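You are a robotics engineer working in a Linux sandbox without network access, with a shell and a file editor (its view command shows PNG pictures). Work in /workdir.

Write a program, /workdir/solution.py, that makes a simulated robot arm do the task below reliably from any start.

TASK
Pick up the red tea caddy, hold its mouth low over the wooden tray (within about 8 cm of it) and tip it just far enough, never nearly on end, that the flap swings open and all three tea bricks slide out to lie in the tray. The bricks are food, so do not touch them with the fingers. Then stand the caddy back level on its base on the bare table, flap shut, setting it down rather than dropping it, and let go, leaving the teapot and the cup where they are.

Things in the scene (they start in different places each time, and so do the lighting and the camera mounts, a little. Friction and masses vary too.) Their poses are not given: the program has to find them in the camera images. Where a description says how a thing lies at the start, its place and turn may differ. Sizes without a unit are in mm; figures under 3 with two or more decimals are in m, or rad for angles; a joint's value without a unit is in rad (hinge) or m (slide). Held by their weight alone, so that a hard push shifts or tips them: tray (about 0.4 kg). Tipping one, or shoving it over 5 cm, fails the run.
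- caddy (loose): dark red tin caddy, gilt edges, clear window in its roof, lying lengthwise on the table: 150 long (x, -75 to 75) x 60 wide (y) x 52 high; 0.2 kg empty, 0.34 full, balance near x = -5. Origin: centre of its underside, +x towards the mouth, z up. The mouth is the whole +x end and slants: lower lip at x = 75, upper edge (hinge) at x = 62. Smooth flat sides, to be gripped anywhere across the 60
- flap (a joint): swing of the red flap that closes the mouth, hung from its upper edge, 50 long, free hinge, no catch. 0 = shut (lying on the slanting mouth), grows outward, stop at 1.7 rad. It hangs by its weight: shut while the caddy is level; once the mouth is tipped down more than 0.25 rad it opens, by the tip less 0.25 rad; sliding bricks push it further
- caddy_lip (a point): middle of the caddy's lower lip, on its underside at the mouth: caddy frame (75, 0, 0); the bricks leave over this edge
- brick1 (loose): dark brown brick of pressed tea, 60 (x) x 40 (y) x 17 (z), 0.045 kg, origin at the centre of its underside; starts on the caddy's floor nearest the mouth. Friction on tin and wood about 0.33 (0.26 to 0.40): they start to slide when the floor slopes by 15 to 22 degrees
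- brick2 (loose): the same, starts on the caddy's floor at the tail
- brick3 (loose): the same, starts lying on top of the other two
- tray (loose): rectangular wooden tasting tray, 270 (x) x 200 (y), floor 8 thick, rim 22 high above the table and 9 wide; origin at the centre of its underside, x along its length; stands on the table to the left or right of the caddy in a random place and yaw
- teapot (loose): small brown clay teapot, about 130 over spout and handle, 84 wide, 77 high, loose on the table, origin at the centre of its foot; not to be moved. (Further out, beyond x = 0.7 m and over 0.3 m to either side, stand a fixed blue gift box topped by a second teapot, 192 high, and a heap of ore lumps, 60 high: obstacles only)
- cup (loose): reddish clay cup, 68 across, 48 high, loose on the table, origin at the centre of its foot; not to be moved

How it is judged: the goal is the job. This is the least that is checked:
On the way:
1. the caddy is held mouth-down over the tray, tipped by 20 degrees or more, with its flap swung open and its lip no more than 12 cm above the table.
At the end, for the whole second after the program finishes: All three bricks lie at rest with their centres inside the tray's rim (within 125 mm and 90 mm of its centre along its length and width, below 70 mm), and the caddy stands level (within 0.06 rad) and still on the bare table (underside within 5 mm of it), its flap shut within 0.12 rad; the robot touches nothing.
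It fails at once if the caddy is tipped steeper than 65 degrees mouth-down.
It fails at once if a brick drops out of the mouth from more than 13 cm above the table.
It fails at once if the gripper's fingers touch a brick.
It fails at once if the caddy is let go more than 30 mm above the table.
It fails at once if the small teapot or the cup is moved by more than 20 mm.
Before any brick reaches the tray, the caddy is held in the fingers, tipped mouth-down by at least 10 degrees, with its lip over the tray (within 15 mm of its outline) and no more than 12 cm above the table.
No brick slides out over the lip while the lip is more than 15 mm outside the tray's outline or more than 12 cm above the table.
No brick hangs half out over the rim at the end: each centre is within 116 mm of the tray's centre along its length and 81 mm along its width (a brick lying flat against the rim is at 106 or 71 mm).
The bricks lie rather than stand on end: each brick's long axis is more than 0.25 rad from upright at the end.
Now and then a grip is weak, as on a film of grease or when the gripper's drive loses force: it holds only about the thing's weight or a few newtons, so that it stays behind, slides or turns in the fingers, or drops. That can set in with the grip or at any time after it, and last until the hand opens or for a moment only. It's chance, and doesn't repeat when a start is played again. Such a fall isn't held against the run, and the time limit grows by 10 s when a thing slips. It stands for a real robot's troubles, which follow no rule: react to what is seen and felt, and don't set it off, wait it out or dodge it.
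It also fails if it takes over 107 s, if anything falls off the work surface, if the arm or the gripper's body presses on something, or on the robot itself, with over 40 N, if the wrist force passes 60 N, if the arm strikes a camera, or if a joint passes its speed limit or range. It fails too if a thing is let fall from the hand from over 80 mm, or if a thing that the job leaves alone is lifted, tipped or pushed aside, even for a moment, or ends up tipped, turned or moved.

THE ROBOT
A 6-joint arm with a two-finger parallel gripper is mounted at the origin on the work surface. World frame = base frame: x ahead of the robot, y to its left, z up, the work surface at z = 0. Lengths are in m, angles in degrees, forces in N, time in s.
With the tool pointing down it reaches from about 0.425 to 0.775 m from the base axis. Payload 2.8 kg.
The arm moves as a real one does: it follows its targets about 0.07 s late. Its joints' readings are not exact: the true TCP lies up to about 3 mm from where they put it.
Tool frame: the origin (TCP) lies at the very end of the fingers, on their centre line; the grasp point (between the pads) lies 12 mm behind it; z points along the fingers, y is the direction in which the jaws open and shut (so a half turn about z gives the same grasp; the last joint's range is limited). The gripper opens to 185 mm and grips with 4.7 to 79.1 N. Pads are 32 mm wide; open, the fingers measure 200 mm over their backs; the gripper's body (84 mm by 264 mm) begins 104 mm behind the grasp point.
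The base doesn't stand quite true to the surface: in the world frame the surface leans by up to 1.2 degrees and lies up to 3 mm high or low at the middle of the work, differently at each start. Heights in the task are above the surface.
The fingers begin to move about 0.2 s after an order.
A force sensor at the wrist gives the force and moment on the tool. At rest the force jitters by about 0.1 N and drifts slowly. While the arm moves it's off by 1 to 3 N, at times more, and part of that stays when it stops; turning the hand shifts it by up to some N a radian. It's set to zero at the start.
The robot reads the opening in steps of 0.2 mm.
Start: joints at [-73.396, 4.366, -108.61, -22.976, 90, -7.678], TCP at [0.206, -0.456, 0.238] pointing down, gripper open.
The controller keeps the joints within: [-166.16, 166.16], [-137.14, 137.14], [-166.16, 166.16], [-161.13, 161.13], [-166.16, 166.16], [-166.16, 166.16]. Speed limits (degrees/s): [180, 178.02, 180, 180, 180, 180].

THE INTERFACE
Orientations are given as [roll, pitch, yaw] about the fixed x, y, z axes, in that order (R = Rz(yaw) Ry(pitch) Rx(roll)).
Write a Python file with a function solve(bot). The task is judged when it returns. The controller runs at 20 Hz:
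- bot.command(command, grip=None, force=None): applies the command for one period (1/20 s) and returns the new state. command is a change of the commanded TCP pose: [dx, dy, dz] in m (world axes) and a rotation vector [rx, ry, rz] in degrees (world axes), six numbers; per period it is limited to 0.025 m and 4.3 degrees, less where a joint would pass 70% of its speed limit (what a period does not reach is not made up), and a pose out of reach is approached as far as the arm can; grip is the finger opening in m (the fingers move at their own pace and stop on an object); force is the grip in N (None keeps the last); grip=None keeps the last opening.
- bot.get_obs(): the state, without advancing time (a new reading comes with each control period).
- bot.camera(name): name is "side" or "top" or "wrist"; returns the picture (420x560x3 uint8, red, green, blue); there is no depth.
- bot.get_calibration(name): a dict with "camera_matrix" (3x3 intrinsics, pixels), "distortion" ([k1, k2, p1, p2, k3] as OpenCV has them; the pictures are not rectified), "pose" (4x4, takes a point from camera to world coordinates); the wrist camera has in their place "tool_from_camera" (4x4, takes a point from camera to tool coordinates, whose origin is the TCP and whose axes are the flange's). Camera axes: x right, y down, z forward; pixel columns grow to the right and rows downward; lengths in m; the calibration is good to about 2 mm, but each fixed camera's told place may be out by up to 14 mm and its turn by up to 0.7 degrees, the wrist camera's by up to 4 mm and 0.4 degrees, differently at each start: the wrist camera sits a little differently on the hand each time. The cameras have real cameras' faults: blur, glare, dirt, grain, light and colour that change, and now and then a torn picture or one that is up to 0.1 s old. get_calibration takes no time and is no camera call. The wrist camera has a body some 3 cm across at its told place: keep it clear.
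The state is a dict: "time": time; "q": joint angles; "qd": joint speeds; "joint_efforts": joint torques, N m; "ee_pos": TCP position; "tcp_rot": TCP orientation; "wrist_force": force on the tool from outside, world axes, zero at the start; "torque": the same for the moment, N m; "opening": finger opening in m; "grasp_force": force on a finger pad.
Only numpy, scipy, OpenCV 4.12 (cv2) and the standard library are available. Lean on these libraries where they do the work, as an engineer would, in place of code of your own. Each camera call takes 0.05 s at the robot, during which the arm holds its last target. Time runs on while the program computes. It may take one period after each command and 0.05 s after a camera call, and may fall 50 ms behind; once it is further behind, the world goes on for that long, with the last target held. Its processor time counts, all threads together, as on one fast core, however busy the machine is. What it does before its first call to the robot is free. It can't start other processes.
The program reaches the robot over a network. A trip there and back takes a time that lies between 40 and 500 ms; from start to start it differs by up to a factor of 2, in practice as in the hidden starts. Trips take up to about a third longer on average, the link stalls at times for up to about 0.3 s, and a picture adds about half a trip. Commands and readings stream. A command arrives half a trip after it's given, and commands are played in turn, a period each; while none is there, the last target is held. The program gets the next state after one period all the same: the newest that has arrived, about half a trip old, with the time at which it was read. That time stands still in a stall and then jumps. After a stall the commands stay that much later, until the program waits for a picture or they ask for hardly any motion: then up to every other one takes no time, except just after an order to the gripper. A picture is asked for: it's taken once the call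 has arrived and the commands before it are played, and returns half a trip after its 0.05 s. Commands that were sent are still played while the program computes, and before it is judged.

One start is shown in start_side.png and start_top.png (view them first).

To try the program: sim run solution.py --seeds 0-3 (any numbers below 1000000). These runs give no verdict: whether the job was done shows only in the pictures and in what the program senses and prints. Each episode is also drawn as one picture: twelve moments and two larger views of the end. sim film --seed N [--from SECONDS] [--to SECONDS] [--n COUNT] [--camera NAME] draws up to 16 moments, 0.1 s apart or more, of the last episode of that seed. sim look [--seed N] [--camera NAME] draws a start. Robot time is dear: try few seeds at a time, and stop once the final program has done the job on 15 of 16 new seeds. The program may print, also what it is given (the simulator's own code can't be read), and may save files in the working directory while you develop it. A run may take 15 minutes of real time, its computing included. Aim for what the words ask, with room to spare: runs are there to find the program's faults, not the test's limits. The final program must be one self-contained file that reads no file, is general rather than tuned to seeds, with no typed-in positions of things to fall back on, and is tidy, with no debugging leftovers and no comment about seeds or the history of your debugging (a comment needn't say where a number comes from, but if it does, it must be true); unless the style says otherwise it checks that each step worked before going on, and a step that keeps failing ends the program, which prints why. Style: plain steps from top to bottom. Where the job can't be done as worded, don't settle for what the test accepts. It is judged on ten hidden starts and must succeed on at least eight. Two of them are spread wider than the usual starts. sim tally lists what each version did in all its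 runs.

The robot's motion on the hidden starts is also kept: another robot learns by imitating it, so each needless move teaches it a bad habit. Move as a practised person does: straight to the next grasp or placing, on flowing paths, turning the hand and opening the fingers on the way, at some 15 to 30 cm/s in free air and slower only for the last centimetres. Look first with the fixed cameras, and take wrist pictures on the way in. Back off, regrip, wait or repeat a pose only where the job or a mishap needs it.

View /workdir/start_side.png

View /workdir/start_top.png

```bash
cd /workdir; ls -la; sim --help; sim run --help; sim look --help; sim film --help; nproc; python3 -c "import cv2,scipy;print(cv2.__version__,scipy.__version__)"
```

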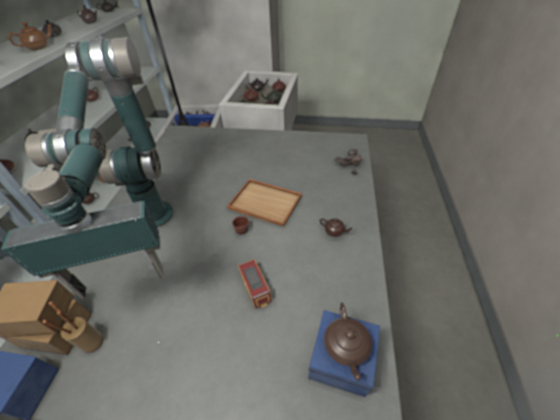

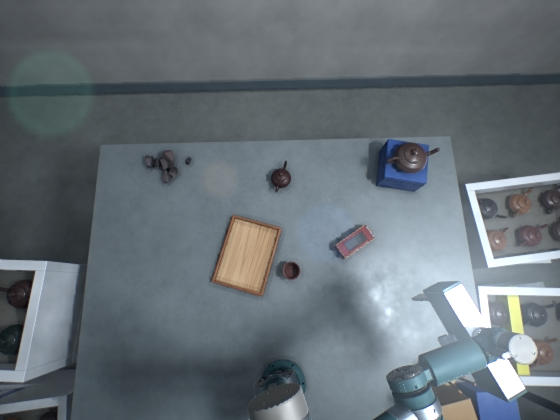

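```text
total 536
drwxr-xr-x  3 agent agent   4096 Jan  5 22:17 .
drwxr-xr-x 23 root  root    4096 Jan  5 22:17 ..
drwxr-xr-x  2 agent agent   4096 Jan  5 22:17 pics
-rw-r--r--  1 agent agent 278790 Jan  1  1970 start_side.png
-rw-r--r--  1 agent agent 251734 Jan  1  1970 start_top.png
usage: sim [-h] {run,look,film,tally} ...

positional arguments:
  {run,look,film,tally}

options:
  -h, --help            show this help message and exit
usage: sim run [-h] [--seeds SEEDS] [--film] program

positional arguments:
  program

options:
  -h, --help     show this help message and exit
  --seeds SEEDS
  --film
usage: sim look [-h] [--seed SEED] [--camera CAMERA]

options:
  -h, --help       show this help message and exit
  --seed SEED
  --camera CAMERA
usage: sim film [-h] [--seed SEED] [--from START] [--to STOP] [--n N]
                [--camera CAMERA]

options:
  -h, --help       show this help message and exit
  --seed SEED
  --from START
  --to STOP
  --n N
  --camera CAMERA
4
4.12.0 1.16.1
```

```bash
cd /workdir; mkdir -p d; cat > probe.py <<'E'
import numpy as np, cv2, pickle, time, os
def solve(bot):
    o=bot.get_obs(); print(o)
    D={'obs':o}
    for n in ('top','side','wrist'):
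        D[n]=bot.camera(n); D['c'+n]=bot.get_calibration(n); print(n,bot.get_obs()['time'],D['c'+n])
    pickle.dump(D,open('d/probe_%d.pkl'%(time.time()*1000),'wb'))
E
time sim run probe.py --seeds 0-1; time sim look --seed 2;  sim look --seed 2 --camera wrist; ls -la pics d
```

```text
seed 0: ran (2.82 s)
  peaks (forces smoothed over 0.04 s; joint_speed as a share of its limit): {'wrist_N': 0.02, 'joint_speed': 0.0}
  printed:
    {'time': 0.0, 'q': array([ -73.39618361,    4.396864  , -108.65814322,  -22.94554789,
             90.00026226,   -7.67903424]), 'qd': array([ 0.03080096, -0.00784157, -0.05743092,  0.00063046, -0.04060061,
            0.00628349]), 'joint_efforts': array([-8.36698753e-02, -2.01712049e+01,  1.81479915e+01, -5.45330644e+00,
           -1.05969803e-02,  1.60956620e-02]), 'ee_pos': array([ 0.2054917 , -0.45529708,  0.2377207 ]), 'tcp_rot': array([-1.79985114e+02,  1.08442671e-01, -6.57171355e+01]), 'wrist_force': array([0., 0., 0.]), 'torque': array([-6.23532577e-05, -8.77330256e-04,  5.30706196e-04]), 'grasp_force': 0.0, 'opening': 0.18456899999999998}
    top 0.3583 {'camera_matrix': array([[305.865     ,   0.        , 279.66333333],
           [  0.        , 305.865     , 215.78833333],
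           [  0.        ,   0.        ,   1.        ]]), 'distortion': array([0., 0., 0., 0., 0.]), 'pose': array([[-0.02961287, -0.97390504,  0.22501567,  0.35809707],
           [-0.999464  ,  0.03199315,  0.00693859, -0.03256908],
           [-0.01395649, -0.22468959, -0.97433044,  1.17924424],
           [ 0.        ,  0.        ,  0.        ,  1.        ]])}
    side 0.85 {'camera_matrix': array([[292.25,   0.  , 289.25],
           [  0.  , 292.25, 217.  ],
           [  0.  ,   0.  ,   1.  ]]), 'distortion': array([-0.0295,  0.    ,  0.    ,  0.    ,  0.    ]), 'pose': array([[ 0.99183304,  0.09312565, -0.08714839,  0.70712156],
           [ 0.12753461, -0.71628197,  0.68605762, -0.79942277],
           [ 0.00146674, -0.69156905, -0.72230887,  0.88205578],
           [ 0.        ,  0.        ,  0.        ,  1.        ]])}
    wrist 1.3583 {'camera_matrix': array([[342.71125,   0.     , 279.5875 ],
           [  0.     , 342.3    , 209.15875],
           [  0.     ,   0.     ,   1.     ]]), 'distortion': array([-5.400e-02,  6.182e-02,  2.000e-05,  6.900e-04, -2.049e-02]), 'tool_from_camera': array([[-6.79667585e-05, -9.78222308e-01, -2.07559900e-01,
             6.72981835e-02],
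           [ 9.99999863e-01, -1.74318695e-04,  4.94101640e-04,
            -5.22187714e-03],
           [-5.19522817e-04, -2.07559837e-01,  9.78222185e-01,
            -2.09674259e-01],
           [ 0.00000000e+00,  0.00000000e+00,  0.00000000e+00,
             1.00000000e+00]])}
seed 1: ran (2.86 s)
  peaks (forces smoothed over 0.04 s; joint_speed as a share of its limit): {'wrist_N': 0.02, 'joint_speed': 0.0}
  printed:
    {'time': 0.0, 'q': array([ -73.39647461,    4.39772597, -108.65894676,  -22.94626085,
             89.99986936,   -7.67730397]), 'qd': array([-0.01961522,  0.00983988, -0.04411173, -0.04934934,  0.05287197,
            0.03859778]), 'joint_efforts': array([  0.36081865, -20.39628041,  18.11661235,  -5.43583791,
             0.06804541,   0.03797915]), 'ee_pos': array([ 0.20548687, -0.45529641,  0.23770934]), 'tcp_rot': array([-1.79985379e+02,  1.09439618e-01, -6.57191565e+01]), 'wrist_force': array([0., 0., 0.]), 'torque': array([0.01016876, 0.00677878, 0.0038317 ]), 'grasp_force': 0.0, 'opening': 0.18456899999999998}
    top 0.3583 {'camera_matrix': array([[305.865     ,   0.        , 279.66333333],
           [  0.        , 305.865     , 215.78833333],
           [  0.        ,   0.        ,   1.        ]]), 'distortion': array([0., 0., 0., 0., 0.]), 'pose': array([[-0.03825436, -0.97533265,  0.21740016,  0.35006039],
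           [-0.99917798,  0.04025546,  0.0047817 , -0.00454084],
           [-0.01341529, -0.21703853, -0.97607085,  1.19559262],
           [ 0.        ,  0.        ,  0.        ,  1.        ]])}
    side 0.8583 {'camera_matrix': array([[292.25,   0.  , 289.25],
           [  0.  , 292.25, 217.  ],
           [  0.  ,   0.  ,   1.  ]]), 'distortion': array([-0.0295,  0.    ,  0.    ,  0.    ,  0.    ]), 'pose': array([[ 0.99436013,  0.04653715, -0.09530069,  0.72156613],
           [ 0.09843457, -0.739458  ,  0.66596734, -0.77506731],
           [-0.03947864, -0.67159225, -0.73986842,  0.90239184],
           [ 0.        ,  0.        ,  0.        ,  1.        ]])}
    wrist 1.4083 {'camera_matrix': array([[342.71125,   0.     , 279.5875 ],
           [  0.     , 342.3    , 209.15875],
           [  0.     ,   0.     ,   1.     ]]), 'distortion': array([-5.400e-02,  6.182e-02,  2.000e-05,  6.900e-04, -2.049e-02]), 'tool_from_camera': array([[-6.79667585e-05, -9.78222308e-01, -2.07559900e-01,
             6.72983030e-02],
           [ 9.99999863e-01, -1.74318695e-04,  4.94101640e-04,
            -5.22297418e-03],
           [-5.19522817e-04, -2.07559837e-01,  9.78222185e-01,
            -2.09674096e-01],
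           [ 0.00000000e+00,  0.00000000e+00,  0.00000000e+00,
             1.00000000e+00]])}
2 run
picture: /workdir/pics/look_1.png
picture: /workdir/pics/look_2.png
d:
total 4152
drwxr-xr-x 2 agent agent    4096 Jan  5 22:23 .
drwxr-xr-x 4 agent agent    4096 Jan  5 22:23 ..
-rw-r--r-- 1 agent agent 2118811 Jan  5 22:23 probe_1799187821180.pkl
-rw-r--r-- 1 agent agent 2118811 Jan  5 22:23 probe_1799187821220.pkl

pics:
total 520
drwxr-xr-x 2 agent agent   4096 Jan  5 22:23 .
drwxr-xr-x 4 agent agent   4096 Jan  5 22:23 ..
-rw-r--r-- 1 agent agent 285167 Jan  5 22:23 look_1.png
-rw-r--r-- 1 agent agent 234869 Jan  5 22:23 look_2.png

real	0m2.984s
user	0m0.019s
sys	0m0.004s

real	0m1.725s
user	0m0.021s
sys	0m0.000s
```

```bash
cd /workdir; for s in 0 1 2 3 4 5 6 7 8 9 10 11; do sim look --seed $s --camera top; done >/dev/null; python3 -c "
import cv2,numpy as np
im=[cv2.imread('pics/look_%d.png'%i)[100:400,80:500] for i in range(3,15)]
cv2.imwrite('d/m.png',np.vstack([np.hstack(im[i:i+4]) for i in (0,4,8)]))"
```

View /workdir/d/m.png

View /workdir/pics/look_2.png

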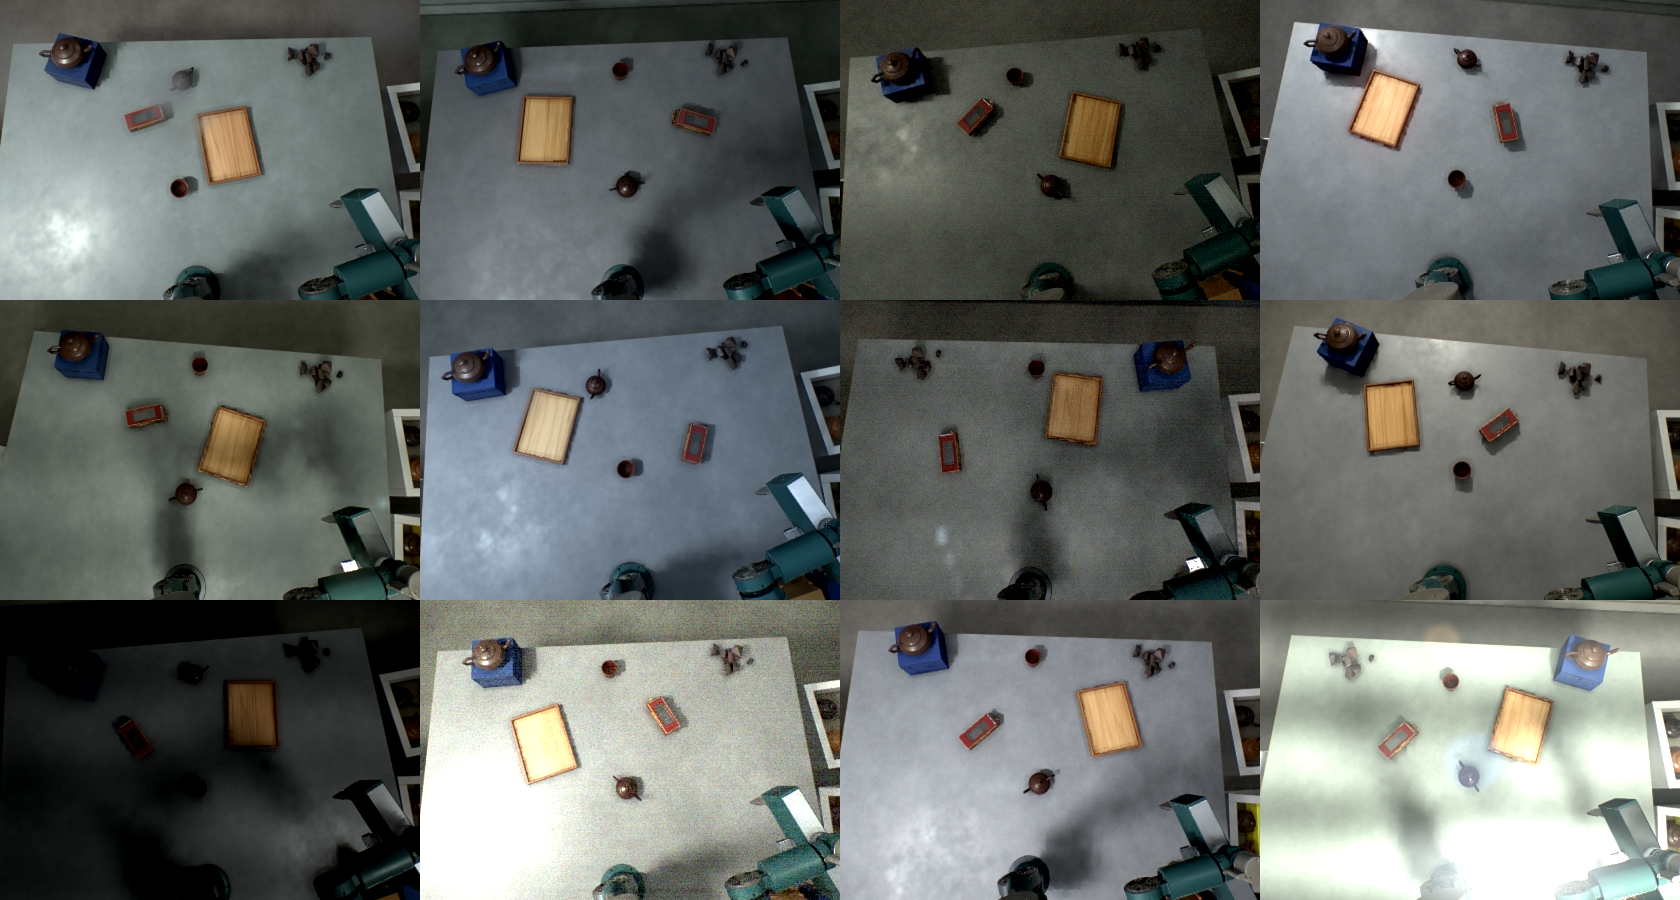

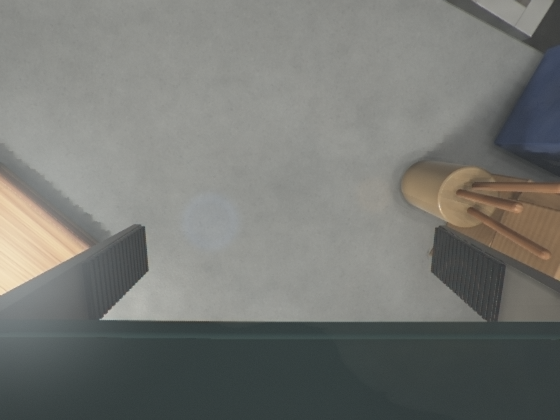

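```bash
cd /workdir; cat > probe.py <<'E'
import numpy as np, cv2, pickle, time, os
from scipy.spatial.transform import Rotation as R
def solve(bot):
    o=bot.get_obs(); log=[]; shots=[]
    def shot(n):
        im=bot.camera(n); shots.append((n,im,bot.get_calibration(n),bot.get_obs())); return im
    im=shot('top'); shot('side'); c=bot.get_calibration('top')
    f=cv2.GaussianBlur(im.astype(np.float32),(0,0),1)+4
    m=((f[...,0]/f[...,1]>1.3)).astype(np.uint8)
    m=cv2.morphologyEx(m,cv2.MORPH_CLOSE,np.ones((3,3)))
    best=None
    for k in cv2.findContours(m,0,1)[0]:
        u=cv2.undistortPoints(k.astype(float),c['camera_matrix'],c['distortion']).reshape(-1,2)
        d=np.c_[u,np.ones(len(u))]@c['pose'][:3,:3].T; p=c['pose'][:3,3]+d*((0.045-c['pose'][2,3])/d[:,2:])
        (x,y),(w,h),a=cv2.minAreaRect(p[:,:2].astype(np.float32))
        if w<h: w,h,a=h,w,a+90
        e=abs(w-.15)+abs(h-.06)
        if .35<x<.85 and abs(y)<.45 and (best is None or e<best[0]): best=(e,x,y,(a+90)%180-90)
    print(best)
    S={'p':o['ee_pos'].copy(),'r':R.from_euler('xyz',o['tcp_rot'],degrees=True)}
    def go(p,r,n,grip=None):
        p0,r0=S['p'],S['r']; rv=(r*r0.inv()).as_rotvec(degrees=True); s=np.diff((1-np.cos(np.linspace(0,np.pi,n+1)))/2)
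        for k in list(s)+[0]*4: log.append(bot.command(np.r_[k*(p-p0),k*rv],grip=grip,force=40))
        S['p'],S['r']=np.array(p),r
    _,x,y,a=best; r=R.from_euler('xyz',[180,0,a],degrees=True)
    go(np.array([x,y,.14]),r,55,.11); shot('wrist')
    go(np.array([x,y,.12]),r*R.from_euler('xy',[12,20],degrees=True),20); shot('wrist')
    go(np.array([x,y,.10]),r*R.from_euler('xy',[-12,-20],degrees=True),25); shot('wrist')
    go(np.array([x,y,.07]),r,20); shot('wrist')
    fn='d/p2_%d.pkl'%(time.time()*1000); print(fn)
    pickle.dump((log,shots),open(fn,'wb'))
E
sim run probe.py --seeds 1-2;  sim run probe.py --seeds 8-9; python3 -c "
import cv2,numpy as np,pickle,glob
rows=[]
for f in sorted(glob.glob('d/p2*')):
    l,s=pickle.load(open(f,'rb')); rows.append(np.hstack([s[i][1][:340,:,::-1] for i in (2,3,5)]))
cv2.imwrite('d/m.png',np.vstack(rows))"
```

View /workdir/d/m.png

```text
seed 1: ran (11.31 s)
  peaks (forces smoothed over 0.04 s; joint_speed as a share of its limit): {'wrist_N': 1.84, 'joint_speed': 0.51}
  printed:
    (0.027061806023120888, 0.574750542640686, -0.28074967861175537, 70.23463439941406)
    d/p2_1799187949903.pkl
seed 2: ran (11.6 s)
  peaks (forces smoothed over 0.04 s; joint_speed as a share of its limit): {'wrist_N': 2.16, 'joint_speed': 0.6}
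  printed:
    (0.028943852484226235, 0.6475802063941956, 0.221108540892601, -48.084800720214844)
    d/p2_1799187950163.pkl
seed 1 drawn, picture: /workdir/pics/film_4_1.png
seed 2 drawn, picture: /workdir/pics/film_4_2.png
2 run
seed 8: ran (12.14 s)
  peaks (forces smoothed over 0.04 s; joint_speed as a share of its limit): {'wrist_N': 5.63, 'joint_speed': 0.46}
  printed:
    (0.021861032545566567, 0.5491706132888794, 0.21560175716876984, 31.477201461791992)
    d/p2_1799187956508.pkl
seed 9: ran (11.47 s)
  peaks (forces smoothed over 0.04 s; joint_speed as a share of its limit): {'wrist_N': 1.28, 'joint_speed': 0.32}
  printed:
    (0.01943084985017776, 0.6275798082351685, -0.17967194318771362, 28.693334579467773)
    d/p2_1799187956300.pkl
seed 8 drawn, picture: /workdir/pics/film_6_8.png
seed 9 drawn, picture: /workdir/pics/film_6_9.png
2 run
```

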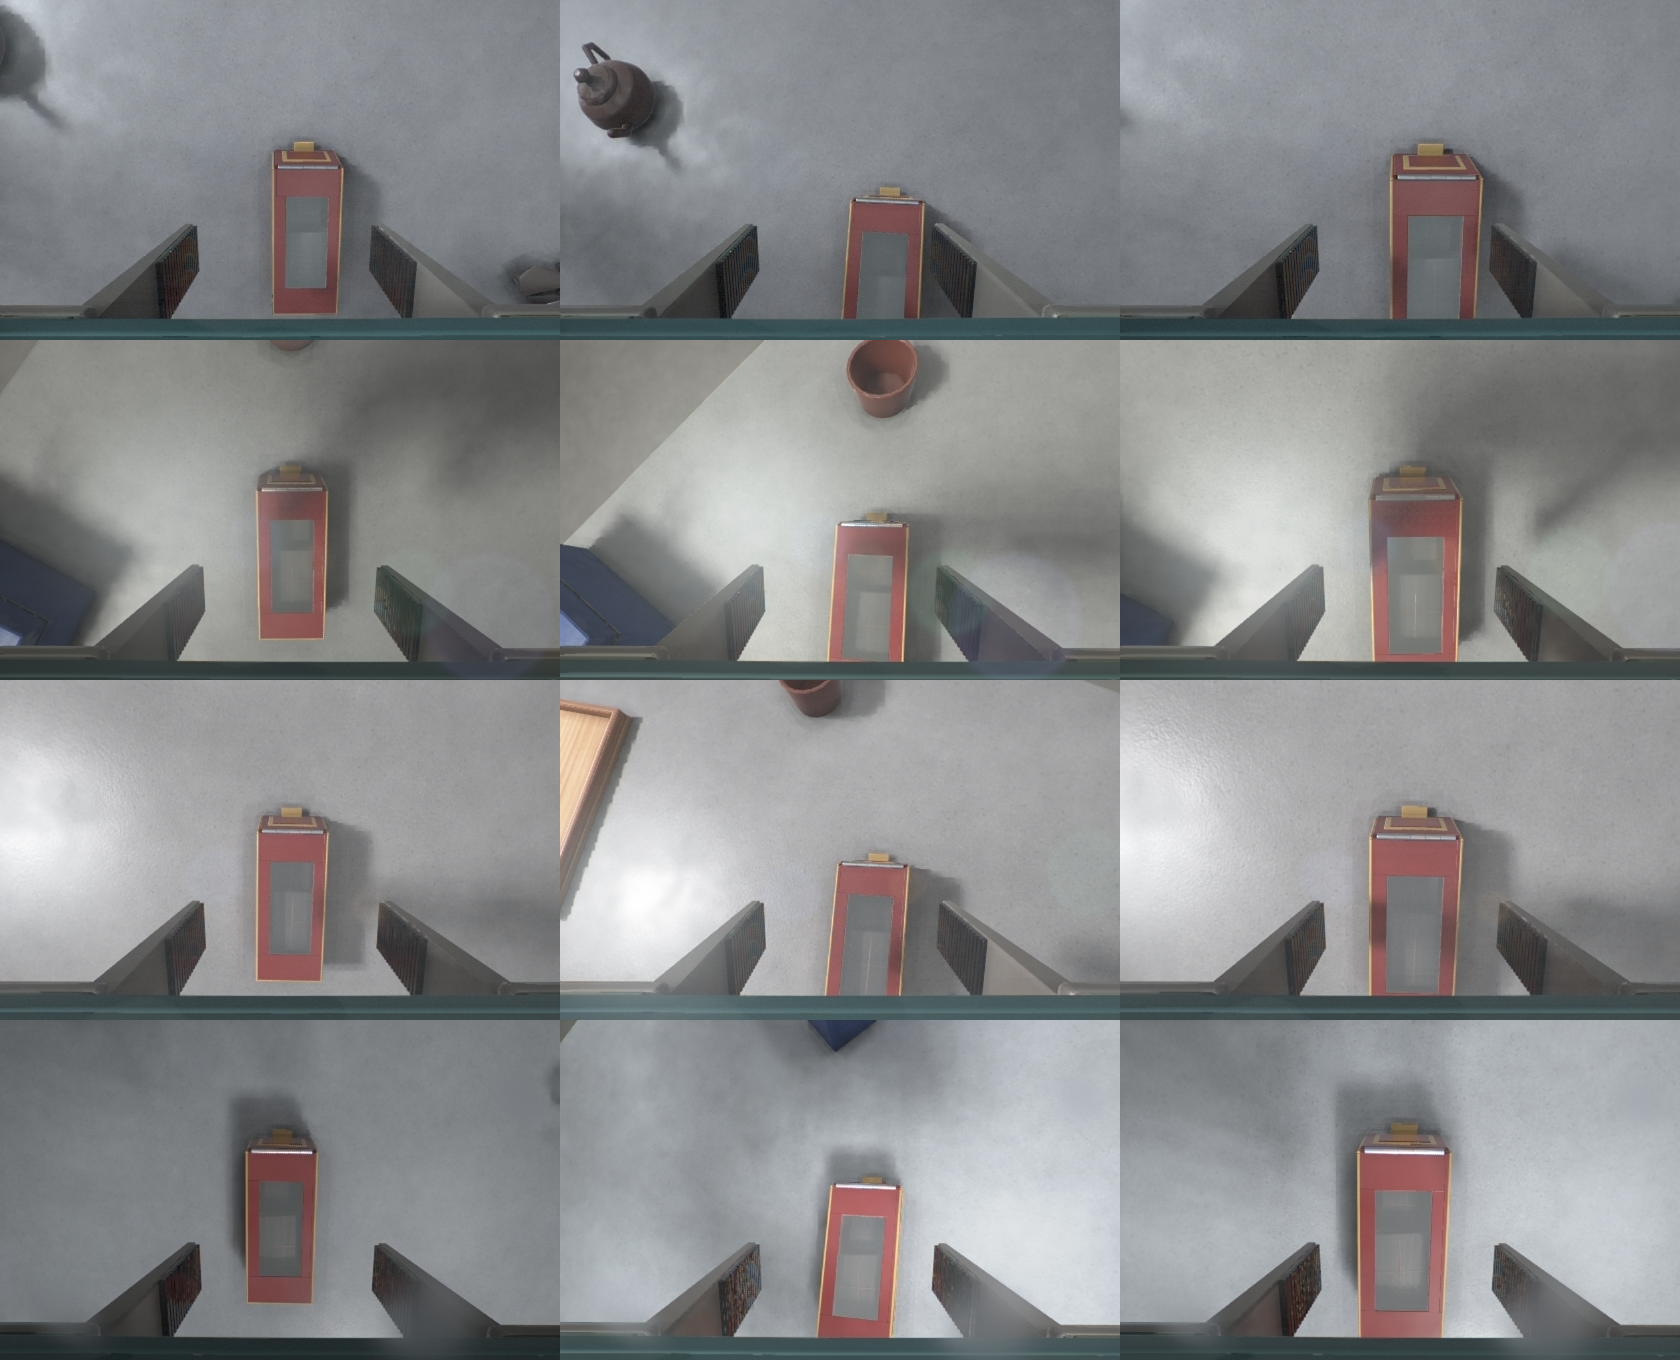

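```bash
cd /workdir; cat > kin.py <<'E'
import cv2,numpy as np,pickle,glob
from scipy.spatial.transform import Rotation as R
import itertools
L=[]
for f in sorted(glob.glob('d/p2*')): L+=pickle.load(open(f,'rb'))[0]
q=np.radians([o['q'] for o in L]); P=np.array([o['ee_pos'] for o in L]); Rt=R.from_euler('xyz',[o['tcp_rot'] for o in L],degrees=True)
res=[]
for s in itertools.product([1,-1],repeat=5):
  for ax in ('zyyyzy','zyyyxy','zyyyzx','zyyyxz'):
    r=R.identity(len(q)); Rs=[]
    for i,(a,sg) in enumerate(zip(ax,(1,)+s)): r=r*R.from_euler(a,sg*q[:,i]); Rs.append(r)
    e=r.inv()*Rt; m=e.mean(); res.append(((e*m.inv()).magnitude().mean(),s,ax,m.as_matrix().round(3),Rs))
res.sort(key=lambda t:t[0])
for r in res[:3]: print(r[:4])
Rs=res[0][4]; A=np.concatenate([r.as_matrix() for r in Rs],2).reshape(-1,18)
x=np.linalg.lstsq(A,P.ravel(),rcond=1e-5)[0]; print(x.reshape(6,3).round(4),np.abs(A@x-P.ravel()).max())
for o in L[:140:6]: print(round(o['time'],3),o['q'].round(1),o['ee_pos'].round(4),o['wrist_force'].round(2),o['torque'].round(3),round(o['opening'],4))
rows=[]
for f in sorted(glob.glob('d/p2*')):
    l,s=pickle.load(open(f,'rb')); row=[]
    p=s[2][3]['ee_pos']*[1,1,0]+[0,0,.03]
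    for n,im,c,o in s[:2]:
        T=np.linalg.inv(c['pose']); u=cv2.projectPoints(p[None],cv2.Rodrigues(T[:3,:3])[0],T[:3,3],c['camera_matrix'],c['distortion'])[0].ravel()
        row.append(cv2.resize(cv2.getRectSubPix(im,(70,70),tuple(u)),(400,400),interpolation=cv2.INTER_CUBIC))
    row.append(cv2.resize(s[2][1][100:320,180:400],(400,400),interpolation=cv2.INTER_CUBIC))
    rows.append(np.vstack(row))
cv2.imwrite('d/m.png',np.hstack(rows)[...,::-1])
E
python3 kin.py
```

View /workdir/d/m.png

View /workdir/pics/film_6_8.png

```text
(np.float64(4.778125464743934e-16), (1, -1, 1, 1, -1), 'zyyyzy', array([[ 0., -1.,  0.],
       [ 0.,  0., -1.],
       [ 1.,  0.,  0.]]))
(np.float64(0.16316249962903423), (-1, 1, -1, -1, -1), 'zyyyzy', array([[ 0.006,  1.   , -0.008],
       [-0.009, -0.008, -1.   ],
       [-1.   ,  0.006,  0.009]]))
(np.float64(0.20067305687611658), (1, -1, 1, -1, 1), 'zyyyzy', array([[-0.   ,  1.   ,  0.007],
       [-0.015, -0.007,  1.   ],
       [ 1.   , -0.   ,  0.015]]))
[[ 0.      0.0167  0.2636]
 [ 0.      0.0167  0.3639]
 [ 0.      0.0167  0.2775]
 [-0.      0.0167  0.1062]
 [-0.     -0.1398  0.1062]
 [-0.     -0.1398 -0.    ]] 1.2212453270876722e-15
0.933 [ -73.4    4.4 -108.7  -22.9   90.    -7.7] [ 0.2055 -0.4553  0.2377] [-0.08  0.16  0.02] [-0.006  0.017  0.002] 0.1846
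1.217 [ -73.4    4.4 -108.7  -22.9   90.    -7.7] [ 0.2055 -0.4553  0.2377] [-0.03 -0.08  0.02] [-0.004 -0.008 -0.   ] 0.1846
1.517 [ -72.5    4.4 -108.8  -23.3   90.    -9.6] [ 0.2126 -0.4532  0.2382] [-0.28 -0.4   0.52] [-0.016  0.024 -0.002] 0.1702
1.792 [ -69.6    4.9 -109.6  -24.6   90.   -15. ] [ 0.2353 -0.4421  0.2319] [-1.27  0.59  0.56] [-0.023  0.066 -0.004] 0.1191
2.133 [ -63.3    6.7 -110.6  -27.4   90.   -26.9] [ 0.285  -0.4186  0.2187] [-0.61  1.81 -0.18] [-0.001  0.017  0.015] 0.11
2.417 [ -56.7    9.7 -110.6  -30.1   90.   -40.1] [ 0.3373 -0.391   0.2017] [0.59 0.6  0.32] [ 0.007 -0.006  0.024] 0.11
2.733 [ -48.9   14.7 -108.3  -32.7   90.   -56.6] [ 0.4026 -0.3594  0.1835] [0.37 1.62 0.7 ] [ 0.019 -0.02   0.03 ] 0.11
3.025 [ -42.4   20.1 -104.3  -34.    90.   -72. ] [ 0.4617 -0.3315  0.1676] [0.64 2.07 0.  ] [ 0.037 -0.039  0.046] 0.11
3.325 [-37.2  25.4 -99.2 -34.3  90.  -86.1] [ 0.5143 -0.307   0.1538] [-0.18  3.48 -0.54] [ 0.035 -0.029  0.041] 0.11
3.625 [-33.8  29.5 -94.6 -34.1  90.  -96.6] [ 0.5535 -0.2902  0.145 ] [-0.01  3.1  -0.92] [ 0.047 -0.021  0.047] 0.11
4.458 [ -32.1   31.8  -91.4  -33.3   90.1 -102.3] [ 0.5749 -0.2811  0.1409] [-1.09  3.18 -0.03] [0.023 0.011 0.042] 0.11
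4.767 [ -32.1   31.9  -91.4  -33.2   90.1 -102.4] [ 0.575  -0.2809  0.1409] [-1.08  3.42  0.09] [0.03  0.025 0.05 ] 0.11
5.067 [ -33.2   33.   -87.6  -27.6   93.2 -104.2] [ 0.5758 -0.2783  0.137 ] [-1.17  3.48  0.62] [-0.018 -0.004  0.035] 0.11
5.383 [ -36.3   37.5  -76.5  -12.6  100.  -109.1] [ 0.5758 -0.2789  0.128 ] [-0.94  2.39  0.12] [-0.34  -0.082  0.041] 0.11
6.225 [-3.840e+01  4.250e+01 -6.600e+01 -1.000e-01  1.046e+02 -1.132e+02] [ 0.5752 -0.2812  0.1203] [-0.79  2.73  0.68] [-0.524 -0.134  0.053] 0.11
6.525 [-3.850e+01  4.250e+01 -6.600e+01 -1.000e-01  1.046e+02 -1.132e+02] [ 0.575  -0.2813  0.1205] [-0.53  2.28  0.97] [-0.508 -0.142  0.034] 0.11
6.808 [ -37.3   39.1  -74.8  -11.1  101.1 -110.6] [ 0.5742 -0.2851  0.1185] [-0.34  2.31  0.21] [-0.446 -0.113  0.036] 0.11
7.117 [ -33.2   34.8  -91.4  -34.7   91.8 -105.4] [ 0.5741 -0.2846  0.113 ] [-1.43  3.95  0.88] [-0.028 -0.01   0.033] 0.11
7.417 [ -27.7   35.4 -105.3  -60.    79.5 -100.8] [ 0.5747 -0.2838  0.1089] [-1.14  3.68 -0.11] [0.406 0.079 0.054] 0.11
8.25 [ -24.2   39.1 -110.8  -74.1   71.6  -98.8] [ 0.5751 -0.2815  0.1013] [-1.03  3.59 -0.62] [0.597 0.126 0.043] 0.11
8.558 [ -24.1   39.1 -110.8  -74.    71.7  -98.8] [ 0.5747 -0.2807  0.1002] [-0.99  2.88  1.1 ] [0.457 0.088 0.032] 0.11
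8.85 [ -26.1   38.4 -107.9  -66.2   76.9  -99.2] [ 0.5732 -0.277   0.0869] [-0.72  3.44 -0.18] [0.467 0.079 0.038] 0.11
9.167 [ -30.    38.  -100.9  -52.5   85.7 -100.9] [ 0.574  -0.2782  0.0762] [-0.86  3.02  0.19] [0.162 0.022 0.034] 0.11
1.05 [ -73.4    4.4 -108.6  -22.9   90.    -7.7] [ 0.2056 -0.4557  0.2382] [ 0.15 -0.    0.06] [-0.002  0.006 -0.004] 0.1846
```

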